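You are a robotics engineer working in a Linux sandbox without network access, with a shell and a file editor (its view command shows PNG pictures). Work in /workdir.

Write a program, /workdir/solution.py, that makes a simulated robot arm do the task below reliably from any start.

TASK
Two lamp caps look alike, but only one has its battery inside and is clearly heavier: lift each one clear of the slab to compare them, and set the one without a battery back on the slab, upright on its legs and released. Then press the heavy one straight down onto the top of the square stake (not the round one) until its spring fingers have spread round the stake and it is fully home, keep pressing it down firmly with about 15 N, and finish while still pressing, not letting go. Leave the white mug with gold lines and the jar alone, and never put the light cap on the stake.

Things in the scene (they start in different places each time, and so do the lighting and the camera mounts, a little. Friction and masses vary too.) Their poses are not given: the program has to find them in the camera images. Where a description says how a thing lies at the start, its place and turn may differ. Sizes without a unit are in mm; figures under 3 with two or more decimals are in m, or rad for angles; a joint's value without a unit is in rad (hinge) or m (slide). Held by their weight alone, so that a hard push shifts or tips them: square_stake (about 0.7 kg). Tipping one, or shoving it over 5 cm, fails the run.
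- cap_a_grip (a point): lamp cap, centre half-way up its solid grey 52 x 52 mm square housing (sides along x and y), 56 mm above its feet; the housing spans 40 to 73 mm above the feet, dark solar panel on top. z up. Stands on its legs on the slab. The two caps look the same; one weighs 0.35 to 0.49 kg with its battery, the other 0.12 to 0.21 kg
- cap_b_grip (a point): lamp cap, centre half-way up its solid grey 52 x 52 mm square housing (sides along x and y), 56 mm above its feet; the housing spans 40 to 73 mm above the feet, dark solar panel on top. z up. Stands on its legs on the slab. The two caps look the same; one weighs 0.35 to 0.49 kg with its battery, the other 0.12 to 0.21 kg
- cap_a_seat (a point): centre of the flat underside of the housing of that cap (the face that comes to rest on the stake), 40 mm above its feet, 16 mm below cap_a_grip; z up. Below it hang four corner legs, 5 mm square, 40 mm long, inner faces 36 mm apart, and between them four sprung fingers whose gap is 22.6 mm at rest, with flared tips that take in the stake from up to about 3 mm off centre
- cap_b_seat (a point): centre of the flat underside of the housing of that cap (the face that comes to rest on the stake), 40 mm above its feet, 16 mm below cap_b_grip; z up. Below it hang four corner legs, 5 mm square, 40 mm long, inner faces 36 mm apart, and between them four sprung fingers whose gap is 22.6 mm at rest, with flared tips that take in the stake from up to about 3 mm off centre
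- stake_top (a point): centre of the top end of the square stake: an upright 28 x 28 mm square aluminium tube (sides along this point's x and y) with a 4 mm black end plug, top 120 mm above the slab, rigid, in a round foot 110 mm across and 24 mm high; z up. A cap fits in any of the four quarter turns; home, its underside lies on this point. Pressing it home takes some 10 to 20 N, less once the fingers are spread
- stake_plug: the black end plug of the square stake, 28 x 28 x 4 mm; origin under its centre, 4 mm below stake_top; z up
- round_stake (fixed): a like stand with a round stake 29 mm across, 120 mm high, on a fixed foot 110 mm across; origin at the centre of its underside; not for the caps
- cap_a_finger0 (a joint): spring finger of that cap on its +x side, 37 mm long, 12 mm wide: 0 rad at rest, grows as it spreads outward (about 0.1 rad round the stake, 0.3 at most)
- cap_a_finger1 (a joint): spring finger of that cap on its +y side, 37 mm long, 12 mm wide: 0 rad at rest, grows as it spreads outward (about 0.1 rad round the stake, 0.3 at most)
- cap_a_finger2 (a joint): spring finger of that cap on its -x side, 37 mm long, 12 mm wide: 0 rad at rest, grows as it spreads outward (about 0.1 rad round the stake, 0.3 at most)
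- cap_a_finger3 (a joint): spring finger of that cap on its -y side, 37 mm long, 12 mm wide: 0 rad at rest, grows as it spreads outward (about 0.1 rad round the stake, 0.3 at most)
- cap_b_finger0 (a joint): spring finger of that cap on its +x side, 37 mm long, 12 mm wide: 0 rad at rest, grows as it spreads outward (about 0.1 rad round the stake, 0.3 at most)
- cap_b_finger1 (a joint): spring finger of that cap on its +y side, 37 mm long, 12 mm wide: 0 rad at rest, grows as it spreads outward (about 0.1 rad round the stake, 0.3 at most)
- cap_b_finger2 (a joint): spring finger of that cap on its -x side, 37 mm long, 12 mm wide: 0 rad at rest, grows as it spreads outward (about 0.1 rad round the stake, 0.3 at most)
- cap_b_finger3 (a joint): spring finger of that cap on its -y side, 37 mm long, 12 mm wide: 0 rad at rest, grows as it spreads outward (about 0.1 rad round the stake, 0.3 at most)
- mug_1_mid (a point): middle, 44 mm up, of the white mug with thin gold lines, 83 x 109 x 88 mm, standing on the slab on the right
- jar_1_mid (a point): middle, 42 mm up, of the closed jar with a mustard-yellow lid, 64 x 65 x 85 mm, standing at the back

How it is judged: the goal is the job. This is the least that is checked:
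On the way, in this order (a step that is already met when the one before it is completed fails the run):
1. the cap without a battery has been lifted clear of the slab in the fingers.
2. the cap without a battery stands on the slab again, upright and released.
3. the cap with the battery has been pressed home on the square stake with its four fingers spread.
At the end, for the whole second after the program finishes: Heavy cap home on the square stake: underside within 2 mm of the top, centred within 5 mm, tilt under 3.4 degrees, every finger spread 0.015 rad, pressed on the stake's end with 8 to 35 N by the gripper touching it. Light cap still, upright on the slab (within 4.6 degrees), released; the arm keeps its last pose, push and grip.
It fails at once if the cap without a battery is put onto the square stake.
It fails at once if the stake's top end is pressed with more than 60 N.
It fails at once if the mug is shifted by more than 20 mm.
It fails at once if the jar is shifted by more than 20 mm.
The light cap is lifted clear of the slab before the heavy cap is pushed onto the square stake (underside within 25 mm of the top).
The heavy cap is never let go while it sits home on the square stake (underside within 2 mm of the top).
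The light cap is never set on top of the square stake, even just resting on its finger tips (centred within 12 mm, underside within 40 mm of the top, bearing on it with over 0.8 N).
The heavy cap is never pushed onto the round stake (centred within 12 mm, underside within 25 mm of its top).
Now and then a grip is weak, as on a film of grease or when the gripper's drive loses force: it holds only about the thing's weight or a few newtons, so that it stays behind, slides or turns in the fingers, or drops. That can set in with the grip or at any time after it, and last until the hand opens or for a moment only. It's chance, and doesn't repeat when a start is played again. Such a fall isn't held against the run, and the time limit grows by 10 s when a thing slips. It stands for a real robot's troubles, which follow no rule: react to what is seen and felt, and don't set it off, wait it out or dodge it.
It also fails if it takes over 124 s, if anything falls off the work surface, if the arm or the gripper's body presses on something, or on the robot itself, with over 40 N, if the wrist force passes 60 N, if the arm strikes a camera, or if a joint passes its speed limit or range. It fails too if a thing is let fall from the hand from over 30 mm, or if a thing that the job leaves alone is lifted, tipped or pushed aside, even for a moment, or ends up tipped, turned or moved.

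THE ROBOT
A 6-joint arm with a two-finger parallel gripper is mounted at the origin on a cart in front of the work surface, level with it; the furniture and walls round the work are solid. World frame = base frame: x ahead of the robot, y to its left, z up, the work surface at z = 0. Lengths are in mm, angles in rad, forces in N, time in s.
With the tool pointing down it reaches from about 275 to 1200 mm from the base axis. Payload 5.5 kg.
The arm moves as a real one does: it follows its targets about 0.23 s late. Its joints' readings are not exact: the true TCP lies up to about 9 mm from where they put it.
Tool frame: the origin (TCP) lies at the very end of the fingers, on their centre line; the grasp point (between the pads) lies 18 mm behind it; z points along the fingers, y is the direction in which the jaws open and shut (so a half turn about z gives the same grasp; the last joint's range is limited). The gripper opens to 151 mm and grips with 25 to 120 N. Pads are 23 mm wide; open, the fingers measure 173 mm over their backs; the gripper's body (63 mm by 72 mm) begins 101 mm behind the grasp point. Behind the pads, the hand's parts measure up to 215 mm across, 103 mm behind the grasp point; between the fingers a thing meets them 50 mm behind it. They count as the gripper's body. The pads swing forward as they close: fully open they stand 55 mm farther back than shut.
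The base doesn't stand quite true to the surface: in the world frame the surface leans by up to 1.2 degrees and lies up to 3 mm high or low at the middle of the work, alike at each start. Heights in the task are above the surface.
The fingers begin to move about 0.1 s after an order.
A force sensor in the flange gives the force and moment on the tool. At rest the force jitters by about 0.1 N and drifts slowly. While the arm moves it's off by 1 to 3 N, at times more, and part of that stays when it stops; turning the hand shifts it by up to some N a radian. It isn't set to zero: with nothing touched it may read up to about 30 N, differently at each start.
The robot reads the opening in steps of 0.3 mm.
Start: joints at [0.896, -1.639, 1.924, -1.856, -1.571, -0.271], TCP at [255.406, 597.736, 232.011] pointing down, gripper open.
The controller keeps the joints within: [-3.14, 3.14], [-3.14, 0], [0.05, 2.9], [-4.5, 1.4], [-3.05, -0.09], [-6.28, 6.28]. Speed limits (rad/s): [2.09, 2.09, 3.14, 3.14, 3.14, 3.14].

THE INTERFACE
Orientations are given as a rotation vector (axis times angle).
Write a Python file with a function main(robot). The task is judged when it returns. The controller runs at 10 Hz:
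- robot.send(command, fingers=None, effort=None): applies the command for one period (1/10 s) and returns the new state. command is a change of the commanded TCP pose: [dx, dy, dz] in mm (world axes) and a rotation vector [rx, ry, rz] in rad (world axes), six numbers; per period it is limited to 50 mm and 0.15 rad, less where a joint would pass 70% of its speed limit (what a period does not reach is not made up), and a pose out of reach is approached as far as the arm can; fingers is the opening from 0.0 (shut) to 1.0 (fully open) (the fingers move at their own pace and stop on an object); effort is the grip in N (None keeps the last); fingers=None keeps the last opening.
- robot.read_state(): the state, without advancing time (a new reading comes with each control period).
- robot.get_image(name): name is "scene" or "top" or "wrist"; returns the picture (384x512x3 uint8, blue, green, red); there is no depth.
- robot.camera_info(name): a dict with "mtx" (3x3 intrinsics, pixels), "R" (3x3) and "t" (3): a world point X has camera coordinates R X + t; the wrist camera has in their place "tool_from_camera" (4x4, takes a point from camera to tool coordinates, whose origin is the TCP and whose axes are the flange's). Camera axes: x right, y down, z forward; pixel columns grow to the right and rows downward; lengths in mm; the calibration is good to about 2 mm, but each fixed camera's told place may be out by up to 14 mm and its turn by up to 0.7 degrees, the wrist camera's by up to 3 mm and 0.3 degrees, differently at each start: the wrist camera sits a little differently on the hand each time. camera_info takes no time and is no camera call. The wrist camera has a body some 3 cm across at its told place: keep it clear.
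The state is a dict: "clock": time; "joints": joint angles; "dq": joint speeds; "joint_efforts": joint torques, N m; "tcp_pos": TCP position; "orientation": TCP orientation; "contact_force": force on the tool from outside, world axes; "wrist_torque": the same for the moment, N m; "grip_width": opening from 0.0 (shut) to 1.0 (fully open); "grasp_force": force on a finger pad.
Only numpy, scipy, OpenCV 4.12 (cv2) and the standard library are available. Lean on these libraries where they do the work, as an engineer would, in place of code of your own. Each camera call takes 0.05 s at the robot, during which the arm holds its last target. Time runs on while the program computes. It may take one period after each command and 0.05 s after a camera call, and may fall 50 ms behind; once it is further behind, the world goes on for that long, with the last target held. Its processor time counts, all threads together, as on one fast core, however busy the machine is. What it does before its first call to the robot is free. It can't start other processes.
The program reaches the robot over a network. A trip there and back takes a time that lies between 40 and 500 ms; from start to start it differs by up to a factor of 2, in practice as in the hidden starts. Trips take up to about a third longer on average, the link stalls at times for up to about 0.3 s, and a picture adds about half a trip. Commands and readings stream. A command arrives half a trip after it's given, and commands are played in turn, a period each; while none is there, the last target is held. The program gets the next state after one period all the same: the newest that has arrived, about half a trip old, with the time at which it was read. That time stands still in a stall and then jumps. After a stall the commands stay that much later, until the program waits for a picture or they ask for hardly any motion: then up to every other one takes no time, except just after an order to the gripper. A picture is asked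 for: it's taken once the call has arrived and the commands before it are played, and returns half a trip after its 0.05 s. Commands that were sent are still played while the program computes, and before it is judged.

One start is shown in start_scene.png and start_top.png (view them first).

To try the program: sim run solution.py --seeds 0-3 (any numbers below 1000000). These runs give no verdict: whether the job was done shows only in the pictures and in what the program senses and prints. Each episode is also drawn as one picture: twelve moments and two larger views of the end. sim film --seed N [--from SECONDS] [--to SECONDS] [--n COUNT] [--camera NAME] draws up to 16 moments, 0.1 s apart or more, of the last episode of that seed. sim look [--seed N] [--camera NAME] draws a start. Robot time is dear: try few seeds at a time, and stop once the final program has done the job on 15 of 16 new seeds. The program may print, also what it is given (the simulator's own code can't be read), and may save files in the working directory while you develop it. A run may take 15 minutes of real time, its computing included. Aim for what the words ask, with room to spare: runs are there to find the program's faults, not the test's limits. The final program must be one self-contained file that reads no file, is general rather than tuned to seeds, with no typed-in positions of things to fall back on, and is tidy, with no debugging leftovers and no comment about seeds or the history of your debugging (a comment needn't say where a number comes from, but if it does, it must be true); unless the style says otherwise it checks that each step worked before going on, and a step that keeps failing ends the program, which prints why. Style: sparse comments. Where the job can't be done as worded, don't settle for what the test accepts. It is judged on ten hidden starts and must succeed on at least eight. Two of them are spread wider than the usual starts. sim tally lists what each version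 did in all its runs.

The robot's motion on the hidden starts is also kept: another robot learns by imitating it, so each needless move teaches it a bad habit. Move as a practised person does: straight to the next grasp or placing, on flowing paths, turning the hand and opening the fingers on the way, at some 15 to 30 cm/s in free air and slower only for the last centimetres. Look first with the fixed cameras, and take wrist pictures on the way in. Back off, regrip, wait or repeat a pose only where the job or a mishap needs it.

View /workdir/start_scene.png

View /workdir/start_top.png

```bash
cd /workdir; ls -la; sim --help; sim run --help; sim look --help; sim film --help; nproc; python3 -V
```

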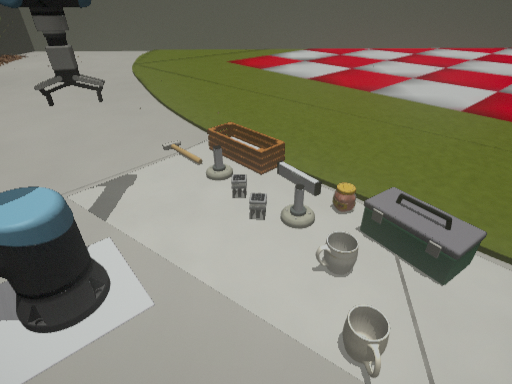

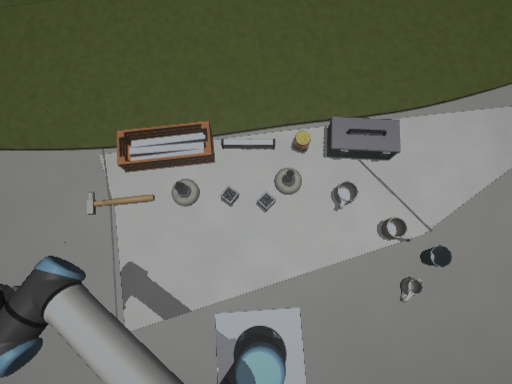

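```text
total 468
drwxr-xr-x  3 agent agent   4096 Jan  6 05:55 .
drwxr-xr-x 23 root  root    4096 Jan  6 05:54 ..
drwxr-xr-x  2 agent agent   4096 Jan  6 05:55 pics
-rw-r--r--  1 agent agent 255092 Jan  1  1970 start_scene.png
-rw-r--r--  1 agent agent 207219 Jan  1  1970 start_top.png
usage: sim [-h] {run,look,film,tally} ...

positional arguments:
  {run,look,film,tally}

options:
  -h, --help            show this help message and exit
usage: sim run [-h] [--seeds SEEDS] [--film] program

positional arguments:
  program

options:
  -h, --help     show this help message and exit
  --seeds SEEDS
  --film
usage: sim look [-h] [--seed SEED] [--camera CAMERA]

options:
  -h, --help       show this help message and exit
  --seed SEED
  --camera CAMERA
usage: sim film [-h] [--seed SEED] [--from START] [--to STOP] [--n N]
                [--camera CAMERA]

options:
  -h, --help       show this help message and exit
  --seed SEED
  --from START
  --to STOP
  --n N
  --camera CAMERA
4
Python 3.13.15
```

```bash
cd /workdir; for s in 0 1 2 3 4 5; do sim look --seed $s --camera top; done; sim look --seed 0 --camera wrist; ls pics; sim tally
```

```text
picture: /workdir/pics/look_1.png
picture: /workdir/pics/look_2.png
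picture: /workdir/pics/look_3.png
picture: /workdir/pics/look_4.png
picture: /workdir/pics/look_5.png
picture: /workdir/pics/look_6.png
picture: /workdir/pics/look_7.png
look_1.png
look_2.png
look_3.png
look_4.png
look_5.png
look_6.png
look_7.png
no runs yet
```

```bash
cd /workdir; python3 -c "
import cv2,numpy as np
ims=[cv2.imread(f'pics/look_{i}.png') for i in range(1,8)]
print([i.shape for i in ims])
cv2.imwrite('m.png',np.vstack([np.hstack(ims[0:3]),np.hstack(ims[3:6])]))
"
```

View /workdir/m.png

View /workdir/pics/look_7.png

```text
[(384, 512, 3), (384, 512, 3), (384, 512, 3), (384, 512, 3), (384, 512, 3), (384, 512, 3), (384, 512, 3)]
```

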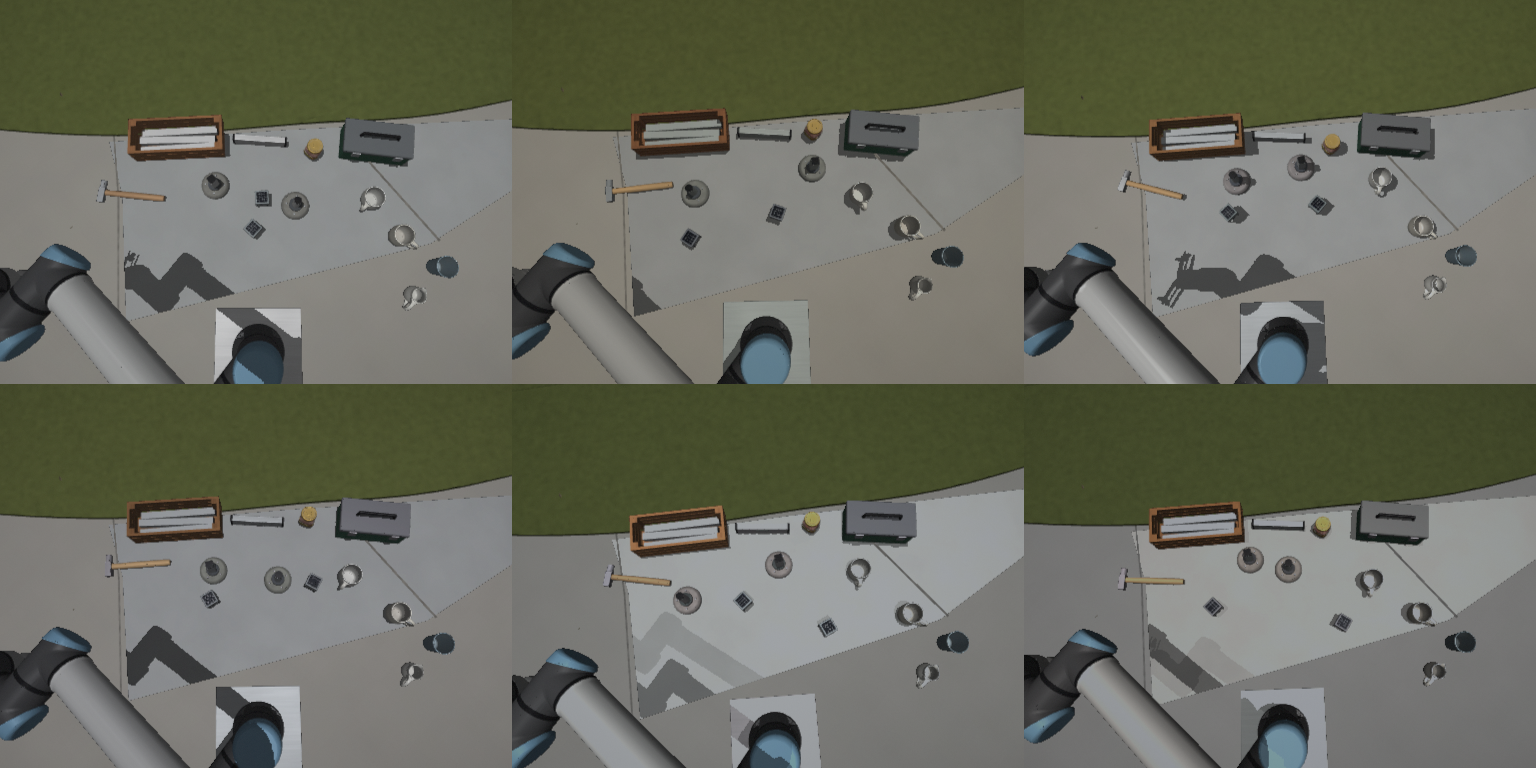

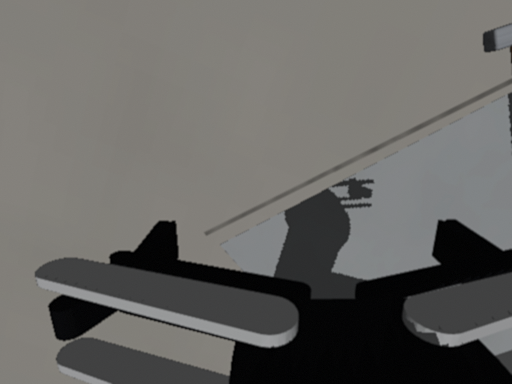

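```bash
cd /workdir; mkdir -p d; cat > p0.py <<'E'
import numpy as np, cv2, pickle, time
from scipy.spatial.transform import Rotation as Rot
def main(robot):
    np.set_printoptions(precision=3,suppress=True)
    s=robot.read_state(); print(s)
    D={'cam':{n:robot.camera_info(n) for n in('scene','top','wrist')}}
    print(D['cam'])
    for n in('scene','top'):
        D[n]=robot.get_image(n); print(robot.read_state()['clock'])
    print(Rot.from_rotvec(s['orientation']).as_matrix())
    pickle.dump(D,open('d/p0_%d.pkl'%(int(D['top'].sum())%100000),'wb'))
E
sim run p0.py --seeds 0; ls d pics
```

```text
seed 0: ran (2.18 s)
  peaks (forces smoothed over 0.04 s; joint_speed as a share of its limit): {'wrist_N': 0.04, 'joint_speed': 0.0}
  printed:
    {'clock': 0.0, 'joints': array([ 0.896, -1.639,  1.924, -1.856, -1.571, -0.271]), 'dq': array([ 0.   , -0.   , -0.001, -0.001, -0.001,  0.   ]), 'joint_efforts': array([  0.12 , -40.163, -47.173,  -4.525,   0.038,   0.002]), 'tcp_pos': array([255.406, 597.733, 232.008]), 'orientation': array([ 2.622,  1.731, -0.   ]), 'contact_force': array([  9.185,  17.81 , -29.841]), 'wrist_torque': array([ 0.432, -0.546, -0.192]), 'grasp_force': 0.0, 'grip_width': 1.0004641909814325}
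    {'scene': {'mtx': array([[299.941,   0.   , 258.58 ],
           [  0.   , 299.941, 189.848],
           [  0.   ,   0.   ,   1.   ]]), 'R': array([[ 0.773, -0.633, -0.024],
           [-0.336, -0.377, -0.863],
           [ 0.538,  0.676, -0.505]]), 't': array([-452.812,  253.931,  741.536])}, 'top': {'mtx': array([[353.667,   0.   , 262.365],
           [  0.   , 353.667, 192.177],
           [  0.   ,   0.   ,   1.   ]]), 'R': array([[-0.01 , -1.   ,  0.014],
           [-0.979,  0.007, -0.203],
           [ 0.203, -0.015, -0.979]]), 't': array([ -11.902,  585.926, 1294.665])}, 'wrist': {'mtx': array([[314.307,   0.   , 262.228],
           [  0.   , 314.307, 189.975],
           [  0.   ,   0.   ,   1.   ]]), 'tool_from_camera': array([[   0.001,   -0.953,   -0.302,   80.163],
           [   1.   ,    0.001,    0.   ,  -25.021],
           [  -0.   ,   -0.302,    0.953, -222.951],
           [   0.   ,    0.   ,    0.   ,    1.   ]])}}
    0.3167
    0.7583
    [[ 0.393  0.92   0.   ]
     [ 0.92  -0.393 -0.   ]
     [-0.     0.    -1.   ]]
1 run
d:
p0_90135.pkl

pics:
look_1.png
look_2.png
look_3.png
look_4.png
look_5.png
look_6.png
look_7.png
```

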